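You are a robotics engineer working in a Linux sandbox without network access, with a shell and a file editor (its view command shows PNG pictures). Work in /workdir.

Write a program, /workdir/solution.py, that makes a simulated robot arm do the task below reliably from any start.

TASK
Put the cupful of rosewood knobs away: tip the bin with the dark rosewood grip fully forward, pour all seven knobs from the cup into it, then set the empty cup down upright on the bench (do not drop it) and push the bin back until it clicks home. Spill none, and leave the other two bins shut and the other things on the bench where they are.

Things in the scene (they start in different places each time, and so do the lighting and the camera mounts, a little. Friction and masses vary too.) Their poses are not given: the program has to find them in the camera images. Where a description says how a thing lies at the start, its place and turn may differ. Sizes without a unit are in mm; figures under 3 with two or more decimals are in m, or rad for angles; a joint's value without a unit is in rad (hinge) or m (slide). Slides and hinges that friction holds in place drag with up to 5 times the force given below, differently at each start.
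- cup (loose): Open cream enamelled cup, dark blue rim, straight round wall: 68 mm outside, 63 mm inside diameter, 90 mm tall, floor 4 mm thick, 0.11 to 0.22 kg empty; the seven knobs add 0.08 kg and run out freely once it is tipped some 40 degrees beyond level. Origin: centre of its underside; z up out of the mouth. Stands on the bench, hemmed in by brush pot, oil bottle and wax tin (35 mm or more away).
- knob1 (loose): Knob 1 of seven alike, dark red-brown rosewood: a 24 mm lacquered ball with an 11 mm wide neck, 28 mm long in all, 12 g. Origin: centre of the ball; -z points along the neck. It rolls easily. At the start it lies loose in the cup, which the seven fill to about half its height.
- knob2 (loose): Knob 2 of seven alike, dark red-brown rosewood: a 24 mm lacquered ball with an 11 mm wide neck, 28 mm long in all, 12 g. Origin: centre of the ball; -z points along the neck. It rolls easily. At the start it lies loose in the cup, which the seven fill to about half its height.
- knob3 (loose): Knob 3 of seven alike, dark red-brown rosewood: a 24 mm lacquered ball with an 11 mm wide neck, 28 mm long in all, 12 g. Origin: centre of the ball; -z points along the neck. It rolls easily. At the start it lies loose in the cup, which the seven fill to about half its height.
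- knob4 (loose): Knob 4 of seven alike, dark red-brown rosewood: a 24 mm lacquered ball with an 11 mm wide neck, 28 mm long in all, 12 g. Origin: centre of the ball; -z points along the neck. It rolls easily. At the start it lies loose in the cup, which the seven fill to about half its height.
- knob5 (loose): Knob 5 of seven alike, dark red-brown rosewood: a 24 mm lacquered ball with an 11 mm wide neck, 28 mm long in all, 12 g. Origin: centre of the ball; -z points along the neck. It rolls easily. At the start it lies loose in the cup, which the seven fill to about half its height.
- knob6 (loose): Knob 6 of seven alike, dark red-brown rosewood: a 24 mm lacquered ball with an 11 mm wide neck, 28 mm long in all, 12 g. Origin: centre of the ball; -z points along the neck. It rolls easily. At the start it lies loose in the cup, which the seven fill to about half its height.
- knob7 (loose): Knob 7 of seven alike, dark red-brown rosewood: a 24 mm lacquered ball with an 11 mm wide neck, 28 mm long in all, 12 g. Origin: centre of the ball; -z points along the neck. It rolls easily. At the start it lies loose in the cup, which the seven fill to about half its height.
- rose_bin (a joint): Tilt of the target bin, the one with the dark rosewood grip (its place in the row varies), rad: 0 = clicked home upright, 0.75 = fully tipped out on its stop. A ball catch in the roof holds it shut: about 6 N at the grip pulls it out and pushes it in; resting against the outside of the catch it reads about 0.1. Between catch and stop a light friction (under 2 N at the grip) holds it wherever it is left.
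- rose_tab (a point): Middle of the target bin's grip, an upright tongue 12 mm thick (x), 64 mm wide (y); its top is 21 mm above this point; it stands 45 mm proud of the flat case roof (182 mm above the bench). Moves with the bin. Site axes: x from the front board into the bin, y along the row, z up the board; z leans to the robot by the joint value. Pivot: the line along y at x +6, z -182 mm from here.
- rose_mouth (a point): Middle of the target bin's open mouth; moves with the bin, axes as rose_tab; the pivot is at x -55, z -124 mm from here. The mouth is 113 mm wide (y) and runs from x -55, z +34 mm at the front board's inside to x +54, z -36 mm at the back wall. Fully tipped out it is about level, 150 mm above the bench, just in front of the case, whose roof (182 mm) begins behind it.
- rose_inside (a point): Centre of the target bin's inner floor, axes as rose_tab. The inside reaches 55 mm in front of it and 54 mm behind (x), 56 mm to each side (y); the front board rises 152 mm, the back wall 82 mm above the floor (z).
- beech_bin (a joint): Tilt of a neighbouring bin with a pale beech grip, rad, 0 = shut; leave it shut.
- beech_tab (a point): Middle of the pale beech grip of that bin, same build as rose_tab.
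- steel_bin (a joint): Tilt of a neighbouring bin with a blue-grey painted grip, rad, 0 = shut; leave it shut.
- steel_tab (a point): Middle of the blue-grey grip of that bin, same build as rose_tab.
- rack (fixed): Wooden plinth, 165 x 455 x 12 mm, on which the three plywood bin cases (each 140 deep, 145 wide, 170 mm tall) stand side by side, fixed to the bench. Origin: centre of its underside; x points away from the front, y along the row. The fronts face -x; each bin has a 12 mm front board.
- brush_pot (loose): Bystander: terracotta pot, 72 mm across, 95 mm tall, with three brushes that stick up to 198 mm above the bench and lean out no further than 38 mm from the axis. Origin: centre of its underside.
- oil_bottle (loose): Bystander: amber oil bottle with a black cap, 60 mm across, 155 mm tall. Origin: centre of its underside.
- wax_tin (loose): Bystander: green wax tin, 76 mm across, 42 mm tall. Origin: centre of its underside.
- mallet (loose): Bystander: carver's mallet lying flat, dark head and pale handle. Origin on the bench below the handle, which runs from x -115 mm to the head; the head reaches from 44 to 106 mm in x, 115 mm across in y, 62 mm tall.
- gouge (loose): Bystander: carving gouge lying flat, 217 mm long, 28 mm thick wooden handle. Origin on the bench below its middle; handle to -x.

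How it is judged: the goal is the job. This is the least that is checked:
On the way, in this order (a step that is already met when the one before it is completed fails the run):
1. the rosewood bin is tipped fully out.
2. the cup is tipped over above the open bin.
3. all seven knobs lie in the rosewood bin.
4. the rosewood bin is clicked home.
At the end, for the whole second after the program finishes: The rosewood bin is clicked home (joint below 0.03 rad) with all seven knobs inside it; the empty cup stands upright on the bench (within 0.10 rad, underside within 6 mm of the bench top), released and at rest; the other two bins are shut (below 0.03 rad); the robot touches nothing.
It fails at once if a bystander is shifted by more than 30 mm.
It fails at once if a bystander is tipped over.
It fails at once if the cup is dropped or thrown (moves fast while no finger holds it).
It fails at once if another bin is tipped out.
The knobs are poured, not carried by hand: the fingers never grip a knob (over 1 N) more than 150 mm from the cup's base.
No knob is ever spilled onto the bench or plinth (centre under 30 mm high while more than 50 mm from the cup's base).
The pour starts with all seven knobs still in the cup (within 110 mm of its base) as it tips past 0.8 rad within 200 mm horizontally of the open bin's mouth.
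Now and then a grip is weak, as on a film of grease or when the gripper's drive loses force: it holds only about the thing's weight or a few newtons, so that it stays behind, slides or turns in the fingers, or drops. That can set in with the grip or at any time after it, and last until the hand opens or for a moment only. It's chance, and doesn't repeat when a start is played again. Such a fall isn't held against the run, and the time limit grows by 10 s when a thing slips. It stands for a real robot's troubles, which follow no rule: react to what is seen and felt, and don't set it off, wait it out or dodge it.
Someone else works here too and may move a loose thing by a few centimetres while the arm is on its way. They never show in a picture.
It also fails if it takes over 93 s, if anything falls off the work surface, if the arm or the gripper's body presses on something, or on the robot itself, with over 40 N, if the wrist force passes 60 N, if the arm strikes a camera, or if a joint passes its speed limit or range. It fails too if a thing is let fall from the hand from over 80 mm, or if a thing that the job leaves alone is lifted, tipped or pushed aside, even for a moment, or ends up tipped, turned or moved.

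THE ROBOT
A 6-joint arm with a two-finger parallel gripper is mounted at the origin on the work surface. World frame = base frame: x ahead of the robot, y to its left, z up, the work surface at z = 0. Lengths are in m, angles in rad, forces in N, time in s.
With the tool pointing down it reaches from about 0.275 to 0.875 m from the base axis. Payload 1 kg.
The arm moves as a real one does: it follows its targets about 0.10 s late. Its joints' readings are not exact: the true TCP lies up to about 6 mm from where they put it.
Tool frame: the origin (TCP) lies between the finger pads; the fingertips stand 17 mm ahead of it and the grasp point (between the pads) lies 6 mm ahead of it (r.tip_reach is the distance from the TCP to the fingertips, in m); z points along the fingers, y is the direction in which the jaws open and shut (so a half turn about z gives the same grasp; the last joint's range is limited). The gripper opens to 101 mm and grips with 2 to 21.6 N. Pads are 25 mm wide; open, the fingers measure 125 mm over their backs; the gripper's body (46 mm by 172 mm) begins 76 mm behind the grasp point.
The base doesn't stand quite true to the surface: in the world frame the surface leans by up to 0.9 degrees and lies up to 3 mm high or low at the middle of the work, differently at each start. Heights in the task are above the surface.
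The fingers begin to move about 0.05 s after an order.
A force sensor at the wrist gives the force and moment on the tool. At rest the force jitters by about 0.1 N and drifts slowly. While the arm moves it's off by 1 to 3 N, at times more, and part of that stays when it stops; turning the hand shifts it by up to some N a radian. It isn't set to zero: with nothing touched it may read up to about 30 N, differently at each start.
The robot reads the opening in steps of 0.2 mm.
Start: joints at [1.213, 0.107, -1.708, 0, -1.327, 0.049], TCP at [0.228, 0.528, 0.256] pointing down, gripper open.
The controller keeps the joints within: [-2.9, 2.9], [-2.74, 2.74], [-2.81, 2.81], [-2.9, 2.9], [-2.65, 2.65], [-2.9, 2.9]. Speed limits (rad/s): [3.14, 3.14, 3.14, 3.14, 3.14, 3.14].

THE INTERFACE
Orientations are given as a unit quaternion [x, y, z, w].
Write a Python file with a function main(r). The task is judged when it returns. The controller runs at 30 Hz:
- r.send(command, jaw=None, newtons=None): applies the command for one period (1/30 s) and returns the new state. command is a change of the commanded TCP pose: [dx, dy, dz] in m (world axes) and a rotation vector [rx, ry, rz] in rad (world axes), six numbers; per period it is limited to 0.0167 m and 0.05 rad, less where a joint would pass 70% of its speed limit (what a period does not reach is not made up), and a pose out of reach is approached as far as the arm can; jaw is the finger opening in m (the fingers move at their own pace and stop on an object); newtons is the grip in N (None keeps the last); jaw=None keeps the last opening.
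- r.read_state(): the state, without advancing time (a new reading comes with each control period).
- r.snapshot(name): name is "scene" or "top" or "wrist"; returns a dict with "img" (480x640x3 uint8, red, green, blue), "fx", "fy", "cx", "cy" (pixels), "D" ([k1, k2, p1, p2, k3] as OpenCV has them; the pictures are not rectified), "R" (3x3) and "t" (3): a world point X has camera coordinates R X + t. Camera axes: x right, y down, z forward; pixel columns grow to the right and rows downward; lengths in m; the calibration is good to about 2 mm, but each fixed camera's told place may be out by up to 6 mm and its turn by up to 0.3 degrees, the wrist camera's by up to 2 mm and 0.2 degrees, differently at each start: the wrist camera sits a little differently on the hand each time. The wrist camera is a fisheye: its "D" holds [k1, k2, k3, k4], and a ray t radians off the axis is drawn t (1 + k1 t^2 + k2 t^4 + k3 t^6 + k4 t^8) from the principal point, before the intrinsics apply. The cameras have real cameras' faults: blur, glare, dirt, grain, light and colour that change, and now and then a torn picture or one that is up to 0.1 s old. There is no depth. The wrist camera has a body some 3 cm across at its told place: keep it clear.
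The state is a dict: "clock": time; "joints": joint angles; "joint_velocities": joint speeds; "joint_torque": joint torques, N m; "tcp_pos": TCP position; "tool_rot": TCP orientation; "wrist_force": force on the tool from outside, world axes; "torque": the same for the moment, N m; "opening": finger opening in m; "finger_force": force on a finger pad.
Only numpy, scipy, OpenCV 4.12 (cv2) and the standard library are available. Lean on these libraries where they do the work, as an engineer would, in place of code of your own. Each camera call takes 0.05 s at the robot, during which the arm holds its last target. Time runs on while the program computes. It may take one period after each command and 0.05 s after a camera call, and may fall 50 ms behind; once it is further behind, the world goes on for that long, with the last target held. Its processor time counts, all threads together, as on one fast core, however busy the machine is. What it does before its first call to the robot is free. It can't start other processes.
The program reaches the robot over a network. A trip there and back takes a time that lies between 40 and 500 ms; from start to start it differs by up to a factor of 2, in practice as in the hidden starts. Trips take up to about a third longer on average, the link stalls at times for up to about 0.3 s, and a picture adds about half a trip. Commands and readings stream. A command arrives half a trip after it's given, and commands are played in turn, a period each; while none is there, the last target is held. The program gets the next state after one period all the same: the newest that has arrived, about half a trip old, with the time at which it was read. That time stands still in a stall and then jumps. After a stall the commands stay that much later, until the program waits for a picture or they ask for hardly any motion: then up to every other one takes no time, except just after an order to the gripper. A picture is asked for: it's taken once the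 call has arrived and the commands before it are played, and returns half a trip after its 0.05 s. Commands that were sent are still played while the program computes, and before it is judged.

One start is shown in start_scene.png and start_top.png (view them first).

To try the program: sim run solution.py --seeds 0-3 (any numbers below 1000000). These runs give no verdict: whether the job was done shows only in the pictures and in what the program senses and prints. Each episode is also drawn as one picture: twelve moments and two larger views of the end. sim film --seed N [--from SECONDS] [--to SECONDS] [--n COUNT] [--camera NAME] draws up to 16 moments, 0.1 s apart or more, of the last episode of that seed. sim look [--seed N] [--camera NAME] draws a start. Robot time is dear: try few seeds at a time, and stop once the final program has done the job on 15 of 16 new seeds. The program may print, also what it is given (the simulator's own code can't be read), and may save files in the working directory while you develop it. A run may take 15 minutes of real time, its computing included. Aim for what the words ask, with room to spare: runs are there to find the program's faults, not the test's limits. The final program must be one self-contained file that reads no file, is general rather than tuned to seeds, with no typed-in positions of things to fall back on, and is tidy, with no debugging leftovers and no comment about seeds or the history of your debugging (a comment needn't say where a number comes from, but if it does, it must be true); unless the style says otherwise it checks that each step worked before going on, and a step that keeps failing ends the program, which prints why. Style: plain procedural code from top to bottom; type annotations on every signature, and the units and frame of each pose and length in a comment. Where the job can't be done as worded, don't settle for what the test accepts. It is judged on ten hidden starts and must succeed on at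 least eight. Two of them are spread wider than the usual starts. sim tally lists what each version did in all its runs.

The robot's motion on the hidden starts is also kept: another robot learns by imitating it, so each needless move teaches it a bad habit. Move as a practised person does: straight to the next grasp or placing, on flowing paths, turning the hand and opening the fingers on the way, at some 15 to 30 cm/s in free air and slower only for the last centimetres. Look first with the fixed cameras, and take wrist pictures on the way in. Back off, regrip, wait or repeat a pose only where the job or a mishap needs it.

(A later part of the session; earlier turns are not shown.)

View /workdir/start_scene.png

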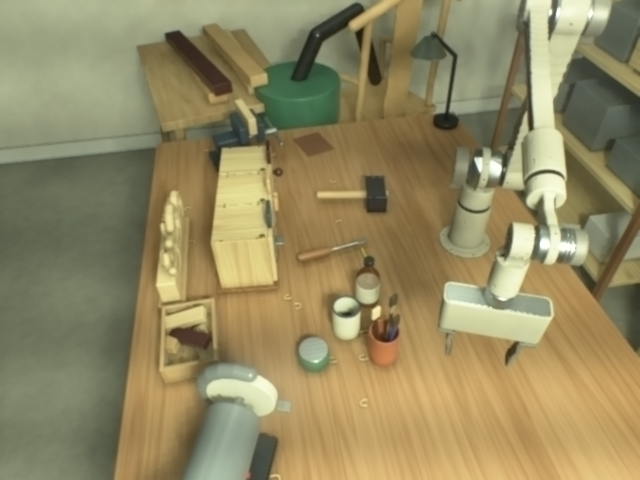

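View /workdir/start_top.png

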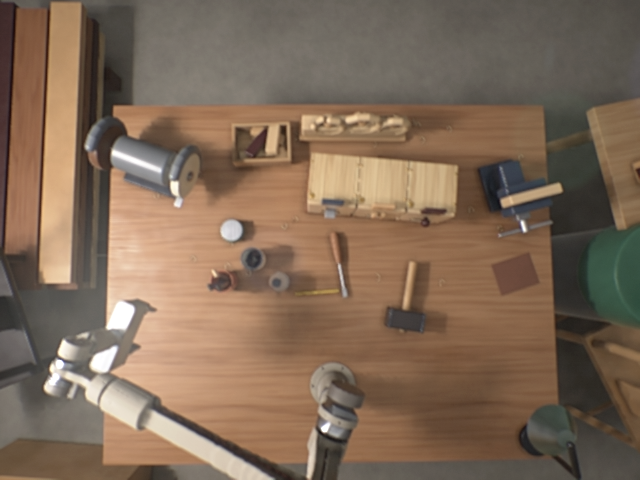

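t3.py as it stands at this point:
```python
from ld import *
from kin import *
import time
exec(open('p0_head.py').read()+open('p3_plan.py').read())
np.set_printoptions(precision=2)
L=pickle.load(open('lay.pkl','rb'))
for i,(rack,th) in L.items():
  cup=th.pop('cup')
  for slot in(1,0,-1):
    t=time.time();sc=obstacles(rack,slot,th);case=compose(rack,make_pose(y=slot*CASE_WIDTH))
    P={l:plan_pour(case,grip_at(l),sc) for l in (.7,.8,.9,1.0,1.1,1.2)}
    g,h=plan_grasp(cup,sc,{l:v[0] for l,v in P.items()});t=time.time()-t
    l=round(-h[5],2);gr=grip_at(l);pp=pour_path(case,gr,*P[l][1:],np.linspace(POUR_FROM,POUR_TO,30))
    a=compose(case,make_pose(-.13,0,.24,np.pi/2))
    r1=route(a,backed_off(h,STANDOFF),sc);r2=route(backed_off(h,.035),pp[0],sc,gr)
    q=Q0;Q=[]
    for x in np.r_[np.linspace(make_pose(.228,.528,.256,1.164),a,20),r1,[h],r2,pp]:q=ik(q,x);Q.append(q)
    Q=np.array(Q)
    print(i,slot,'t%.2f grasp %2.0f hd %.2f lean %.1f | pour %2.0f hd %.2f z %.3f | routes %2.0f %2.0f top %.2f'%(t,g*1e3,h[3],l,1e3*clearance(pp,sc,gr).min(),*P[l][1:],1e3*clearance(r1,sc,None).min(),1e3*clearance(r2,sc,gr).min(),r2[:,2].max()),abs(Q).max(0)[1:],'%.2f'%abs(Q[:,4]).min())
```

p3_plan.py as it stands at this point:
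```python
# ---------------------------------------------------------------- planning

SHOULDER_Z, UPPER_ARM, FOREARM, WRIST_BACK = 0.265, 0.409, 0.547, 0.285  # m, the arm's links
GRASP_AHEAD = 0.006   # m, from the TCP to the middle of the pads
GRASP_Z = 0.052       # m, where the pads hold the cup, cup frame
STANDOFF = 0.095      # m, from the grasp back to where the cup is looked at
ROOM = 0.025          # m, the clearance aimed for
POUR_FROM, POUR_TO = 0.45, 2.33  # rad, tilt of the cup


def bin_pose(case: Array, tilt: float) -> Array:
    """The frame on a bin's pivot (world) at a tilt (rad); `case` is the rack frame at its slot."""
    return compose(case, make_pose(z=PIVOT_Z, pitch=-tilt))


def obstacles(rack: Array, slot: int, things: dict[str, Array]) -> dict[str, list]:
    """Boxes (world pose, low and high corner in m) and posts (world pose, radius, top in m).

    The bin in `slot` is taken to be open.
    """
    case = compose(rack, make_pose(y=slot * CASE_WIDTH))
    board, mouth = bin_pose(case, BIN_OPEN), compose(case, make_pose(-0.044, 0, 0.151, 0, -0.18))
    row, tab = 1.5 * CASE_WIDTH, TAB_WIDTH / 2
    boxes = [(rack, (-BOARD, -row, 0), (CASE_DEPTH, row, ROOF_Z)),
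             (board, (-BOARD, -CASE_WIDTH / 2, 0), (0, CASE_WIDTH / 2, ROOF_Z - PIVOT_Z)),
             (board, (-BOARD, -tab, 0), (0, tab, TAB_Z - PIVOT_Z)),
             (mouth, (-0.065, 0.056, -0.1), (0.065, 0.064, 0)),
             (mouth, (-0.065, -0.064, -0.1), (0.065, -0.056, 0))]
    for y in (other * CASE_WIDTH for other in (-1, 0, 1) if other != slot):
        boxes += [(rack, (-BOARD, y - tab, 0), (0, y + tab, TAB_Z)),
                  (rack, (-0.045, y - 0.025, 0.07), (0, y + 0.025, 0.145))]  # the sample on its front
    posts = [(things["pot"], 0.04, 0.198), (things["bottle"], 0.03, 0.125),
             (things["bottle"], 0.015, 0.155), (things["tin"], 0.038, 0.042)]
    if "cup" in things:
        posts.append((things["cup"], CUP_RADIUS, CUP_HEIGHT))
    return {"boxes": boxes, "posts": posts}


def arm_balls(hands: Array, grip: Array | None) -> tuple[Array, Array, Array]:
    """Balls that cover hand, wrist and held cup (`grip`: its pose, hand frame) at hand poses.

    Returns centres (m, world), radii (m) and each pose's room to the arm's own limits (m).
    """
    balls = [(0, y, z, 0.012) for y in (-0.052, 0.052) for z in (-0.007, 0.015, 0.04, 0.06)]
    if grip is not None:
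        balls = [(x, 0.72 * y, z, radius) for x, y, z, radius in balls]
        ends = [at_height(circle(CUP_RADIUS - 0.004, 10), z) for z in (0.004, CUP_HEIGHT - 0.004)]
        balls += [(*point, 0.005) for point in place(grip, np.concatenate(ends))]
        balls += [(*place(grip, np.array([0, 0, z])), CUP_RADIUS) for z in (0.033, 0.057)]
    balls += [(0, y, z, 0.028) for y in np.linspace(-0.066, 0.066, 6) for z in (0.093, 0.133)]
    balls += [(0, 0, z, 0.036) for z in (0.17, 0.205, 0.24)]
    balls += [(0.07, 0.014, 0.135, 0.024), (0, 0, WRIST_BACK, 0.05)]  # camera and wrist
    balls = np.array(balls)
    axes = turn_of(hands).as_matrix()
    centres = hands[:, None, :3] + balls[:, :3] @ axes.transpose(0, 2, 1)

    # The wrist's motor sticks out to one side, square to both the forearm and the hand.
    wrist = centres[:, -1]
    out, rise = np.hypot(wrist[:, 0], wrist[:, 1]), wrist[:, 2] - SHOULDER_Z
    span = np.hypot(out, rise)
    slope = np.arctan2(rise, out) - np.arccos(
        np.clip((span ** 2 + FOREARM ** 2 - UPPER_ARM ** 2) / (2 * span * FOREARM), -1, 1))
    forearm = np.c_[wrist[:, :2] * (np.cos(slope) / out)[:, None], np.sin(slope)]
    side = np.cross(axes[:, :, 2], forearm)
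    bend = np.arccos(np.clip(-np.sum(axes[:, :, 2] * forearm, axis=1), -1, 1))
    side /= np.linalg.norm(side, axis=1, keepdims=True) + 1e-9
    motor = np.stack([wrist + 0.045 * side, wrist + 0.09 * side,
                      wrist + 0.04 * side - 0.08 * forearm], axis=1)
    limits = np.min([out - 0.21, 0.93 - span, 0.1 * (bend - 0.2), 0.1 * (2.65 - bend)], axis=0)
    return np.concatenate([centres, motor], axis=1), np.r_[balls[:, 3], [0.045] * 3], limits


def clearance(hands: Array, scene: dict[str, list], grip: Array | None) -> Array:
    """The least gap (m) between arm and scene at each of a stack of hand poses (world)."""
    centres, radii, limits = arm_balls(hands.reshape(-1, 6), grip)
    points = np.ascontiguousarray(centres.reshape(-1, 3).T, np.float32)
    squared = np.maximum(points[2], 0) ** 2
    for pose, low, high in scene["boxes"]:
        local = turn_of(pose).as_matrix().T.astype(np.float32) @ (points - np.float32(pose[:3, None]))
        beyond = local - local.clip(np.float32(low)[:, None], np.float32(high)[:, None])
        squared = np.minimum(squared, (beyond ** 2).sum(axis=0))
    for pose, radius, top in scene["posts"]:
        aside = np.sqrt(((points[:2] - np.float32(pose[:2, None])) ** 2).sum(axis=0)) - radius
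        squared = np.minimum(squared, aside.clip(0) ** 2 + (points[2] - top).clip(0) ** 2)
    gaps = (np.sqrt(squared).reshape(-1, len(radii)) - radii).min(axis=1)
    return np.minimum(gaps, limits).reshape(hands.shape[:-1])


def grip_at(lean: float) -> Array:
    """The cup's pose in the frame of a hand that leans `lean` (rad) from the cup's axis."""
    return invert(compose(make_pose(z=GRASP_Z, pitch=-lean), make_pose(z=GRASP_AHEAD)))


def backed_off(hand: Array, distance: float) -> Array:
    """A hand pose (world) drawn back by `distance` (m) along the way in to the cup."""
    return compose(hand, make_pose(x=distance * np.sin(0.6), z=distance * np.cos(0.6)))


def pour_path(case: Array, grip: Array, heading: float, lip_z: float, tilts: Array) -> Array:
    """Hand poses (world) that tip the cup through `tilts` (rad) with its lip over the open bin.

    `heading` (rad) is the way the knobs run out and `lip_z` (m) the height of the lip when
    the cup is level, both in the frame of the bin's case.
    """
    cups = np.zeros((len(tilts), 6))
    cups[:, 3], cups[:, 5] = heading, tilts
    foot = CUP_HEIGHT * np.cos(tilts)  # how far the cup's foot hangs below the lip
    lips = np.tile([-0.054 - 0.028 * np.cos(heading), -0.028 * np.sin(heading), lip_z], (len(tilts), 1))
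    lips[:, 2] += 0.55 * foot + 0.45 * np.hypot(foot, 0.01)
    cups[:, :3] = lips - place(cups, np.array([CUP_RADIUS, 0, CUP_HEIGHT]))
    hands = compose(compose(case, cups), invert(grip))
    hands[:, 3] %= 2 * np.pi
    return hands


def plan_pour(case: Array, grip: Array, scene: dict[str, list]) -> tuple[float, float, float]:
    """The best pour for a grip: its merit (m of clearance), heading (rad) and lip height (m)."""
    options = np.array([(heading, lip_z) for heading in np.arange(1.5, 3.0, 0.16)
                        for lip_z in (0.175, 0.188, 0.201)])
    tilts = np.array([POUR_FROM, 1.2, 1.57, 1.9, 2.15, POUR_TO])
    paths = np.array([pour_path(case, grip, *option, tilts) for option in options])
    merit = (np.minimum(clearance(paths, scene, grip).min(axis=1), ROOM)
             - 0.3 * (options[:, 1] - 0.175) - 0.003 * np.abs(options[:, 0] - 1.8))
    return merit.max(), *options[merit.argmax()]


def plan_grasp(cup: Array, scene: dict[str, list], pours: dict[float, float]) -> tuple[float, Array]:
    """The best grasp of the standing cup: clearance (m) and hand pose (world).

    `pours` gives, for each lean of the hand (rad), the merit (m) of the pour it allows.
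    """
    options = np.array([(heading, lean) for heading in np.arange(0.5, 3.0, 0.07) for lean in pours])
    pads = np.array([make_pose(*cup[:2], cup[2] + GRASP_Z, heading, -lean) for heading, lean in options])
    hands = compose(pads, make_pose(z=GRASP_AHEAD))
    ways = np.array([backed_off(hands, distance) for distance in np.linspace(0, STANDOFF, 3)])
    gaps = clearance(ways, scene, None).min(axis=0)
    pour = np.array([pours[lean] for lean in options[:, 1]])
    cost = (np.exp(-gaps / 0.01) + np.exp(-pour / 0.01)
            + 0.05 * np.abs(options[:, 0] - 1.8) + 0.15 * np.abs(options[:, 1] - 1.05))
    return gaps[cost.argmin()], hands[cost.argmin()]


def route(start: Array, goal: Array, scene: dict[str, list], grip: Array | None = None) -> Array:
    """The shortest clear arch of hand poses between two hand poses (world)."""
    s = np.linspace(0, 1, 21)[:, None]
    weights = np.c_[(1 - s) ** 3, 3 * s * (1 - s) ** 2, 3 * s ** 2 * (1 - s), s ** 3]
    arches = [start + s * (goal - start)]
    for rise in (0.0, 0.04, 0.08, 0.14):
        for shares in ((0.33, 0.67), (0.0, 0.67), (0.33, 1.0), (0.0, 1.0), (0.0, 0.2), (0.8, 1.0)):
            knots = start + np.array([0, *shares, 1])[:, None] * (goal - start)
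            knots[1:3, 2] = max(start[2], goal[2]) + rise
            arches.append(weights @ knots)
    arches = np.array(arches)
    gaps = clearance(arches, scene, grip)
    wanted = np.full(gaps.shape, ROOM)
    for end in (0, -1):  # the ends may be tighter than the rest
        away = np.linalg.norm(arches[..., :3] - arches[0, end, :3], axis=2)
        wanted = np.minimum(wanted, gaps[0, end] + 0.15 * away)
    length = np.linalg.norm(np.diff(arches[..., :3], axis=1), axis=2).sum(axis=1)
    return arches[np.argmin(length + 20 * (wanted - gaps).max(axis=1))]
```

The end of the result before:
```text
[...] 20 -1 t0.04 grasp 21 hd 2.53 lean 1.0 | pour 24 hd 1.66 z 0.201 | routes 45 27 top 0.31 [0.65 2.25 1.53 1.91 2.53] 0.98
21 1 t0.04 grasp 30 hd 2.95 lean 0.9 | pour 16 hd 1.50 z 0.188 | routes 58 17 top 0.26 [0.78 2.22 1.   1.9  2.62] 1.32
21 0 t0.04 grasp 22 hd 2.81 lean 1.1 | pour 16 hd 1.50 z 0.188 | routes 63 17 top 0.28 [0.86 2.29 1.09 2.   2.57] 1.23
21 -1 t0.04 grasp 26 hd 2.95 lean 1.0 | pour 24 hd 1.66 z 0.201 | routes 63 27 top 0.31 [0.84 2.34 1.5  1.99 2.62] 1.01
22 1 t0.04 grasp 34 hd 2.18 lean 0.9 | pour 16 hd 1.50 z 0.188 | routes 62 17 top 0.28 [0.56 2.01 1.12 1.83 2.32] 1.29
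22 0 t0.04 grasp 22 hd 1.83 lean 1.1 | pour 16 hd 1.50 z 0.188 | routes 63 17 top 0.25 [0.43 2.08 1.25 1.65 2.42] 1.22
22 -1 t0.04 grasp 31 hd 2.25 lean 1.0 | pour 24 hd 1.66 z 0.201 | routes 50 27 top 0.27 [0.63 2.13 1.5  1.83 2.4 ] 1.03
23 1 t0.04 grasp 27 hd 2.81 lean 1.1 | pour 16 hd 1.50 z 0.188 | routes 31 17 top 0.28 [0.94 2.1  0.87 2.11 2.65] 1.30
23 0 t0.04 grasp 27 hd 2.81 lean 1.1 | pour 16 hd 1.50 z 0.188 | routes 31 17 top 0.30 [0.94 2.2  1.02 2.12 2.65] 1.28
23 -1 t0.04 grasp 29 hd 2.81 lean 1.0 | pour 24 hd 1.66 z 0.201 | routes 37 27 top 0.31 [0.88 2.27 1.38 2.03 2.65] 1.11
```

```bash
cd /workdir; python3 - <<'E'
s=open('p3_plan.py').read()
def rep(a,b):
    global s
    assert a in s,a
    s=s.replace(a,b)
rep("""    balls += [(0, y, z, 0.028) for y in np.linspace(-0.066, 0.066, 6) for z in (0.093, 0.133)]
""","""    balls += [(x, y, z, 0.013) for x in (-0.012, 0.012) for y in np.linspace(-0.075, 0.075, 8)
              for z in (0.082, 0.111, 0.14)]
""")
rep("(0, 0, z, 0.036) for z in (0.17, 0.205, 0.24)","(0, 0, z, 0.033) for z in (0.175, 0.21, 0.245)")
rep("(0, 0, WRIST_BACK, 0.05)","(0, 0, WRIST_BACK, 0.045)")
rep("""    limits = np.min([out - 0.21, 0.93 - span, 0.1 * (bend - 0.2), 0.1 * (2.65 - bend)], axis=0)
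""","""    twist = np.arctan2(np.sum(side * axes[:, :, 0], axis=1), np.sum(side * axes[:, :, 1], axis=1))
    twist = (twist + 1) % (2 * np.pi) - 1
    clutter = np.interp(out, (0.6, 0.75), (0.05, 0.1))  # m, the wrist stays above loose tools
    limits = np.min([out - 0.21, 0.93 - span, 0.1 * (bend - 0.3), 0.1 * (2.65 - bend),
                     0.15 * (2.87 - twist), wrist[:, 2] - 0.045 - clutter,
                     motor[:, 1, 2] - 0.045 - clutter], axis=0)
""")
rep("GRASP_Z = 0.052 ","GRASP_Z = 0.058 ")
rep("def pour_path(case: Array, grip: Array, heading: float, lip_z: float, tilts: Array) -> Array:","def pour_path(case: Array, grip: Array, pour: Array, tilts: Array) -> Array:")
rep("""    `heading` (rad) is the way the knobs run out and `lip_z` (m) the height of the lip when
    the cup is level, both in the frame of the bin's case.
    \"\"\"
""","""    `pour` holds the heading (rad) along which the knobs run out, and the lip's height (m)
    with the cup level and fully tipped, all in the frame of the bin's case.
    \"\"\"
    heading, level_z, last_z = pour
""")
rep("""    lips = np.tile([-0.054 - 0.028 * np.cos(heading), -0.028 * np.sin(heading), lip_z], (len(tilts), 1))
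    lips[:, 2] += 0.55 * foot + 0.45 * np.hypot(foot, 0.01)
""","""    lips = np.zeros((len(tilts), 3))
    lips[:, :2] = -0.056 - 0.028 * np.cos(heading), -0.028 * np.sin(heading)
    lips[:, 2] = np.interp(tilts, (1.7, POUR_TO), (level_z, last_z)) + (foot + np.hypot(foot, 0.01)) / 2
""")
rep("-> tuple[float, float, float]:","-> tuple[float, Array]:")
rep("its merit (m of clearance), heading (rad) and lip height (m).","its merit (m of clearance) and its figures for pour_path.")
rep("""(heading, lip_z) for heading in np.arange(1.5, 3.0, 0.16)
                        for lip_z in (0.175, 0.188, 0.201)])""","""(heading, *lip) for heading in np.arange(1.45, 2.7, 0.2)
                        for lip in ((0.18, 0.17), (0.183, 0.195), (0.195, 0.195),
                                    (0.19, 0.22), (0.195, 0.245))])""")
rep("grip, *option, tilts","grip, option, tilts")
rep("""ROOM)
             - 0.3 * (options[:, 1] - 0.175) - 0.003 * np.abs(options[:, 0] - 1.8))
    return merit.max(), *options[merit.argmax()]""","""0.018)
             - 0.1 * (options[:, 1:] - 0.18).sum(axis=1) - 0.003 * np.abs(options[:, 0] - 1.65))
    return merit.max(), options[merit.argmax()]""")
rep("np.arange(0.5, 3.0, 0.07)","np.arange(0.5, 3.13, 0.06)")
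rep("""(np.exp(-gaps / 0.01) + np.exp(-pour / 0.01)
            + 0.05 * np.abs(options[:, 0] - 1.8) + 0.15 * np.abs(options[:, 1] - 1.05))""","""(np.exp(-gaps / 0.01) + 0.7 * np.exp(-pour / 0.01)
            + 0.1 * (options[:, 0] - 1.7) ** 2 + 0.1 * np.abs(options[:, 1] - 1.05))""")
open('p3_plan.py','w').write(s)
s=open('t3.py').read()
rep("1.1,1.2)","1.1,1.2,1.3)");rep("gr,*P[l][1:],np","gr,P[l][1],np");rep("z %.3f |","z %.3f %.3f |");rep("*P[l][1:]","*P[l][1]")
open('t3.py','w').write(s)
E
OMP_NUM_THREADS=1 python3 t3.py
```

```text
0 1 t0.06 grasp 27 hd 1.94 lean 0.8 | pour 24 hd 1.45 z 0.183 0.195 | routes 59 24 top 0.28 [0.86 1.97 1.01 2.18 2.21] 1.16
0 0 t0.06 grasp 28 hd 2.12 lean 1.0 | pour 19 hd 1.45 z 0.183 0.195 | routes 59 24 top 0.28 [0.61 2.03 0.97 1.91 2.39] 1.28
0 -1 t0.06 grasp 28 hd 2.12 lean 1.0 | pour 19 hd 1.45 z 0.183 0.195 | routes 59 27 top 0.28 [0.51 2.13 1.11 1.74 2.39] 1.29
1 1 t0.06 grasp 39 hd 2.12 lean 0.7 | pour 23 hd 1.45 z 0.183 0.195 | routes 51 24 top 0.28 [0.52 2.26 1.16 1.91 2.25] 1.18
1 0 t0.06 grasp 22 hd 1.34 lean 1.0 | pour 19 hd 1.45 z 0.183 0.195 | routes 30 24 top 0.35 [0.54 2.47 1.43 1.73 2.35] 0.94
1 -1 t0.06 grasp 34 hd 2.18 lean 0.8 | pour 21 hd 1.65 z 0.190 0.220 | routes 57 21 top 0.35 [0.54 2.39 1.86 1.84 2.52] 0.83
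2 1 t0.06 grasp 25 hd 2.90 lean 1.0 | pour 21 hd 1.45 z 0.183 0.195 | routes 32 24 top 0.26 [0.96 1.97 0.82 2.07 2.58] 1.25
2 0 t0.06 grasp 25 hd 2.90 lean 1.0 | pour 19 hd 1.45 z 0.183 0.195 | routes 32 24 top 0.26 [0.96 2.11 0.93 2.08 2.58] 1.30
2 -1 t0.05 grasp 35 hd 2.42 lean 0.7 | pour 24 hd 1.65 z 0.195 0.245 | routes 51 24 top 0.32 [0.64 2.2  1.41 1.79 2.31] 1.24
3 1 t0.05 grasp 10 hd 2.90 lean 0.8 | pour 20 hd 1.45 z 0.190 0.220 | routes 16 11 top 0.28 [0.65 2.22 1.11 1.92 2.77] 1.32
3 0 t0.06 grasp 10 hd 2.90 lean 0.8 | pour 20 hd 1.45 z 0.190 0.220 | routes 16 11 top 0.35 [0.65 2.26 1.33 1.92 2.77] 1.22
3 -1 t0.05 grasp 10 hd 2.90 lean 0.8 | pour 21 hd 1.65 z 0.190 0.220 | routes 16 11 top 0.35 [0.65 2.31 1.75 1.99 2.77] 0.91
4 1 t0.05 grasp 13 hd 2.84 lean 1.2 | pour 24 hd 1.45 z 0.183 0.195 | routes 13 17 top 0.30 [0.94 2.13 0.79 2.17 2.64] 1.30
4 0 t0.05 grasp 20 hd 0.98 lean 1.0 | pour 19 hd 1.45 z 0.183 0.195 | routes 29 21 top 0.28 [0.49 2.44 1.74 1.84 2.34] 0.69
4 -1 t0.05 grasp 20 hd 0.98 lean 1.0 | pour 19 hd 1.45 z 0.183 0.195 | routes 29 21 top 0.28 [0.61 2.44 1.74 1.65 2.34] 0.69
5 1 t0.05 grasp 24 hd 3.08 lean 1.1 | pour 24 hd 1.45 z 0.183 0.195 | routes 26 24 top 0.28 [1.01 1.95 0.81 2.21 2.67] 1.27
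5 0 t0.05 grasp 25 hd 2.66 lean 0.8 | pour 20 hd 1.45 z 0.190 0.220 | routes 37 24 top 0.26 [0.7  2.07 1.1  1.98 2.46] 1.30
5 -1 t0.06 grasp 25 hd 2.66 lean 0.8 | pour 21 hd 1.65 z 0.190 0.220 | routes 37 21 top 0.28 [0.7  2.16 1.4  1.72 2.46] 1.19
6 1 t0.06 grasp 32 hd 1.88 lean 0.8 | pour 24 hd 1.45 z 0.190 0.220 | routes 54 24 top 0.28 [0.49 2.18 1.03 2.   2.16] 1.20
6 0 t0.06 grasp 32 hd 1.88 lean 0.8 | pour 20 hd 1.45 z 0.190 0.220 | routes 54 24 top 0.35 [0.49 2.24 1.23 1.82 2.16] 1.20
6 -1 t0.06 grasp 32 hd 1.88 lean 0.8 | pour 21 hd 1.65 z 0.190 0.220 | routes 54 21 top 0.35 [0.57 2.29 1.62 1.74 2.36] 1.01
7 1 t0.06 grasp  9 hd 2.96 lean 1.1 | pour 24 hd 1.45 z 0.183 0.195 | routes 13 12 top 0.30 [0.87 2.09 0.85 2.16 2.76] 1.30
7 0 t0.06 grasp 15 hd 1.34 lean 1.0 | pour 19 hd 1.45 z 0.183 0.195 | routes 25 13 top 0.26 [0.41 2.24 1.3  1.75 2.33] 1.04
7 -1 t0.06 grasp 18 hd 1.46 lean 0.9 | pour 21 hd 1.65 z 0.190 0.220 | routes 24 21 top 0.28 [0.51 2.25 1.45 1.65 2.29] 1.04
8 1 t0.06 grasp 33 hd 2.60 lean 0.9 | pour 24 hd 1.45 z 0.183 0.195 | routes 52 24 top 0.28 [0.69 2.2  0.95 1.93 2.44] 1.32
8 0 t0.06 grasp 31 hd 2.66 lean 1.0 | pour 19 hd 1.45 z 0.183 0.195 | routes 37 24 top 0.35 [0.77 2.23 1.1  1.88 2.48] 1.26
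8 -1 t0.06 grasp 39 hd 2.36 lean 0.8 | pour 21 hd 1.65 z 0.190 0.220 | routes 60 21 top 0.35 [0.55 2.35 1.62 1.79 2.39] 1.01
9 1 t0.06 grasp 29 hd 2.42 lean 0.9 | pour 24 hd 1.45 z 0.183 0.195 | routes 63 24 top 0.28 [0.76 2.14 1.1  1.82 2.36] 1.30
9 0 t0.06 grasp 31 hd 2.54 lean 1.0 | pour 19 hd 1.45 z 0.183 0.195 | routes 63 24 top 0.35 [0.86 2.18 1.24 1.86 2.42] 1.19
9 -1 t0.06 grasp 31 hd 2.54 lean 1.0 | pour 19 hd 1.45 z 0.183 0.195 | routes 62 30 top 0.35 [0.86 2.2  1.43 1.94 2.42] 1.06
10 1 t0.06 grasp 36 hd 1.82 lean 0.8 | pour 24 hd 1.45 z 0.183 0.195 | routes 54 24 top 0.26 [0.5  2.16 1.06 1.96 2.18] 1.17
10 0 t0.06 grasp 25 hd 1.46 lean 1.0 | pour 19 hd 1.45 z 0.183 0.195 | routes 53 24 top 0.28 [0.49 2.24 1.27 1.67 2.29] 1.06
10 -1 t0.06 grasp 25 hd 1.46 lean 1.0 | pour 19 hd 1.45 z 0.183 0.195 | routes 53 30 top 0.30 [0.59 2.29 1.33 1.69 2.29] 1.06
11 1 t0.06 grasp 33 hd 2.42 lean 1.0 | pour 24 hd 1.45 z 0.183 0.195 | routes 63 24 top 0.28 [0.82 2.19 0.88 1.91 2.42] 1.32
11 0 t0.06 grasp 33 hd 2.42 lean 1.0 | pour 19 hd 1.45 z 0.183 0.195 | routes 63 24 top 0.35 [0.82 2.28 1.06 1.82 2.42] 1.28
11 -1 t0.06 grasp 33 hd 2.42 lean 1.0 | pour 19 hd 1.45 z 0.183 0.195 | routes 63 30 top 0.35 [0.82 2.33 1.27 1.88 2.42] 1.16
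12 1 t0.06 grasp 30 hd 2.60 lean 1.0 | pour 24 hd 1.45 z 0.183 0.195 | routes 55 24 top 0.28 [0.93 2.04 1.03 2.   2.52] 1.29
12 0 t0.06 grasp 30 hd 2.60 lean 1.0 | pour 19 hd 1.45 z 0.183 0.195 | routes 55 24 top 0.30 [0.93 2.13 1.17 2.   2.52] 1.26
12 -1 t0.06 grasp 30 hd 2.60 lean 1.0 | pour 18 hd 1.45 z 0.183 0.195 | routes 55 30 top 0.35 [0.93 2.2  1.33 2.02 2.52] 1.17
13 1 t0.06 grasp 27 hd 1.94 lean 0.7 | pour 24 hd 1.45 z 0.183 0.195 | routes 41 24 top 0.28 [0.69 2.11 1.16 2.03 2.27] 1.19
13 0 t0.06 grasp 27 hd 1.94 lean 1.0 | pour 19 hd 1.45 z 0.183 0.195 | routes 55 24 top 0.28 [0.45 2.12 1.13 1.7  2.48] 1.27
13 -1 t0.06 grasp 27 hd 1.94 lean 1.0 | pour 19 hd 1.45 z 0.183 0.195 | routes 55 30 top 0.28 [0.46 2.18 1.3  1.7  2.48] 1.18
14 1 t0.06 grasp 33 hd 2.30 lean 1.0 | pour 24 hd 1.45 z 0.183 0.195 | routes 63 24 top 0.28 [0.7  2.1  1.14 1.68 2.39] 1.26
14 0 t0.06 grasp 33 hd 2.30 lean 1.0 | pour 19 hd 1.45 z 0.183 0.195 | routes 63 24 top 0.35 [0.7  2.14 1.32 1.84 2.39] 1.15
14 -1 t0.06 grasp 33 hd 2.30 lean 1.0 | pour 17 hd 1.65 z 0.183 0.195 | routes 63 17 top 0.35 [0.77 2.16 1.66 1.98 2.43] 0.88
15 1 t0.06 grasp 37 hd 1.82 lean 0.9 | pour 24 hd 1.45 z 0.183 0.195 | routes 63 24 top 0.28 [0.5  2.25 1.07 1.99 2.29] 1.10
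15 0 t0.06 grasp 34 hd 1.76 lean 1.0 | pour 19 hd 1.45 z 0.183 0.195 | routes 63 24 top 0.28 [0.48 2.29 1.18 1.76 2.39] 1.14
15 -1 t0.06 grasp 34 hd 1.76 lean 1.0 | pour 19 hd 1.45 z 0.183 0.195 | routes 63 30 top 0.28 [0.6  2.31 1.24 1.65 2.39] 1.14
16 1 t0.06 grasp 35 hd 2.06 lean 0.9 | pour 24 hd 1.45 z 0.183 0.195 | routes 62 24 top 0.26 [0.5  2.15 1.   2.04 2.2 ] 1.20
16 0 t0.06 grasp 27 hd 2.24 lean 1.0 | pour 19 hd 1.45 z 0.183 0.195 | routes 59 24 top 0.28 [0.62 2.24 0.97 1.82 2.31] 1.32
16 -1 t0.06 grasp 27 hd 2.24 lean 1.0 | pour 19 hd 1.45 z 0.183 0.195 | routes 59 30 top 0.35 [0.62 2.29 1.16 1.76 2.31] 1.22
17 1 t0.06 grasp 35 hd 2.72 lean 0.8 | pour 24 hd 1.45 z 0.183 0.195 | routes 52 24 top 0.28 [0.79 1.95 1.07 2.06 2.51] 1.28
17 0 t0.06 grasp 30 hd 2.84 lean 1.0 | pour 19 hd 1.45 z 0.183 0.195 | routes 35 24 top 0.26 [0.95 2.06 1.07 2.06 2.57] 1.29
17 -1 t0.06 grasp 30 hd 2.84 lean 1.0 | pour 19 hd 1.45 z 0.183 0.195 | routes 34 30 top 0.28 [0.95 2.14 1.22 2.06 2.57] 1.23
18 1 t0.06 grasp 29 hd 2.36 lean 0.7 | pour 22 hd 1.45 z 0.183 0.195 | routes 43 24 top 0.28 [0.79 1.97 1.05 2.18 2.33] 1.23
18 0 t0.06 grasp 33 hd 2.54 lean 0.8 | pour 20 hd 1.45 z 0.190 0.220 | routes 55 24 top 0.28 [0.61 2.09 1.12 1.98 2.45] 1.29
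18 -1 t0.06 grasp 33 hd 2.54 lean 0.8 | pour 21 hd 1.65 z 0.190 0.220 | routes 55 21 top 0.28 [0.61 2.18 1.41 1.67 2.45] 1.19
19 1 t0.06 grasp 31 hd 2.30 lean 0.8 | pour 24 hd 1.45 z 0.183 0.195 | routes 52 24 top 0.28 [0.71 2.   1.01 2.09 2.38] 1.26
19 0 t0.06 grasp 21 hd 1.94 lean 1.0 | pour 19 hd 1.45 z 0.183 0.195 | routes 43 24 top 0.28 [0.47 2.12 1.02 1.81 2.39] 1.28
19 -1 t0.06 grasp 21 hd 1.94 lean 1.0 | pour 19 hd 1.45 z 0.183 0.195 | routes 43 30 top 0.28 [0.44 2.2  1.18 1.64 2.39] 1.24
20 1 t0.06 grasp 36 hd 2.12 lean 0.8 | pour 24 hd 1.45 z 0.183 0.195 | routes 54 24 top 0.26 [0.46 2.16 1.08 1.93 2.3 ] 1.27
20 0 t0.06 grasp 36 hd 2.12 lean 0.8 | pour 20 hd 1.45 z 0.190 0.220 | routes 54 24 top 0.26 [0.46 2.21 1.29 1.77 2.3 ] 1.25
20 -1 t0.06 grasp 36 hd 2.12 lean 0.8 | pour 21 hd 1.65 z 0.190 0.220 | routes 54 21 top 0.31 [0.52 2.25 1.68 1.72 2.38] 0.98
21 1 t0.06 grasp 22 hd 2.42 lean 1.1 | pour 24 hd 1.45 z 0.183 0.195 | routes 38 24 top 0.26 [0.72 2.22 0.88 1.81 2.46] 1.32
21 0 t0.06 grasp 22 hd 2.42 lean 1.1 | pour 18 hd 1.45 z 0.183 0.195 | routes 38 24 top 0.28 [0.72 2.29 1.06 1.77 2.46] 1.25
21 -1 t0.06 grasp 22 hd 2.42 lean 1.1 | pour 18 hd 1.45 z 0.183 0.195 | routes 38 30 top 0.30 [0.72 2.34 1.26 1.87 2.46] 1.12
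22 1 t0.06 grasp 32 hd 2.00 lean 1.0 | pour 24 hd 1.45 z 0.183 0.195 | routes 63 24 top 0.28 [0.52 2.01 1.07 1.82 2.35] 1.25
22 0 t0.06 grasp 32 hd 2.00 lean 1.0 | pour 19 hd 1.45 z 0.183 0.195 | routes 63 24 top 0.28 [0.43 2.08 1.19 1.64 2.35] 1.25
22 -1 t0.06 grasp 32 hd 2.00 lean 1.0 | pour 18 hd 1.45 z 0.183 0.195 | routes 63 30 top 0.28 [0.54 2.13 1.35 1.72 2.35] 1.15
23 1 t0.06 grasp 29 hd 2.78 lean 1.1 | pour 24 hd 1.45 z 0.183 0.195 | routes 30 24 top 0.28 [0.92 2.1  0.84 2.1  2.63] 1.30
23 0 t0.06 grasp 29 hd 2.78 lean 1.1 | pour 18 hd 1.45 z 0.183 0.195 | routes 30 24 top 0.30 [0.92 2.2  0.99 2.11 2.63] 1.28
23 -1 t0.06 grasp 29 hd 2.78 lean 1.1 | pour 18 hd 1.45 z 0.183 0.195 | routes 30 28 top 0.35 [0.92 2.27 1.16 2.13 2.63] 1.19
```

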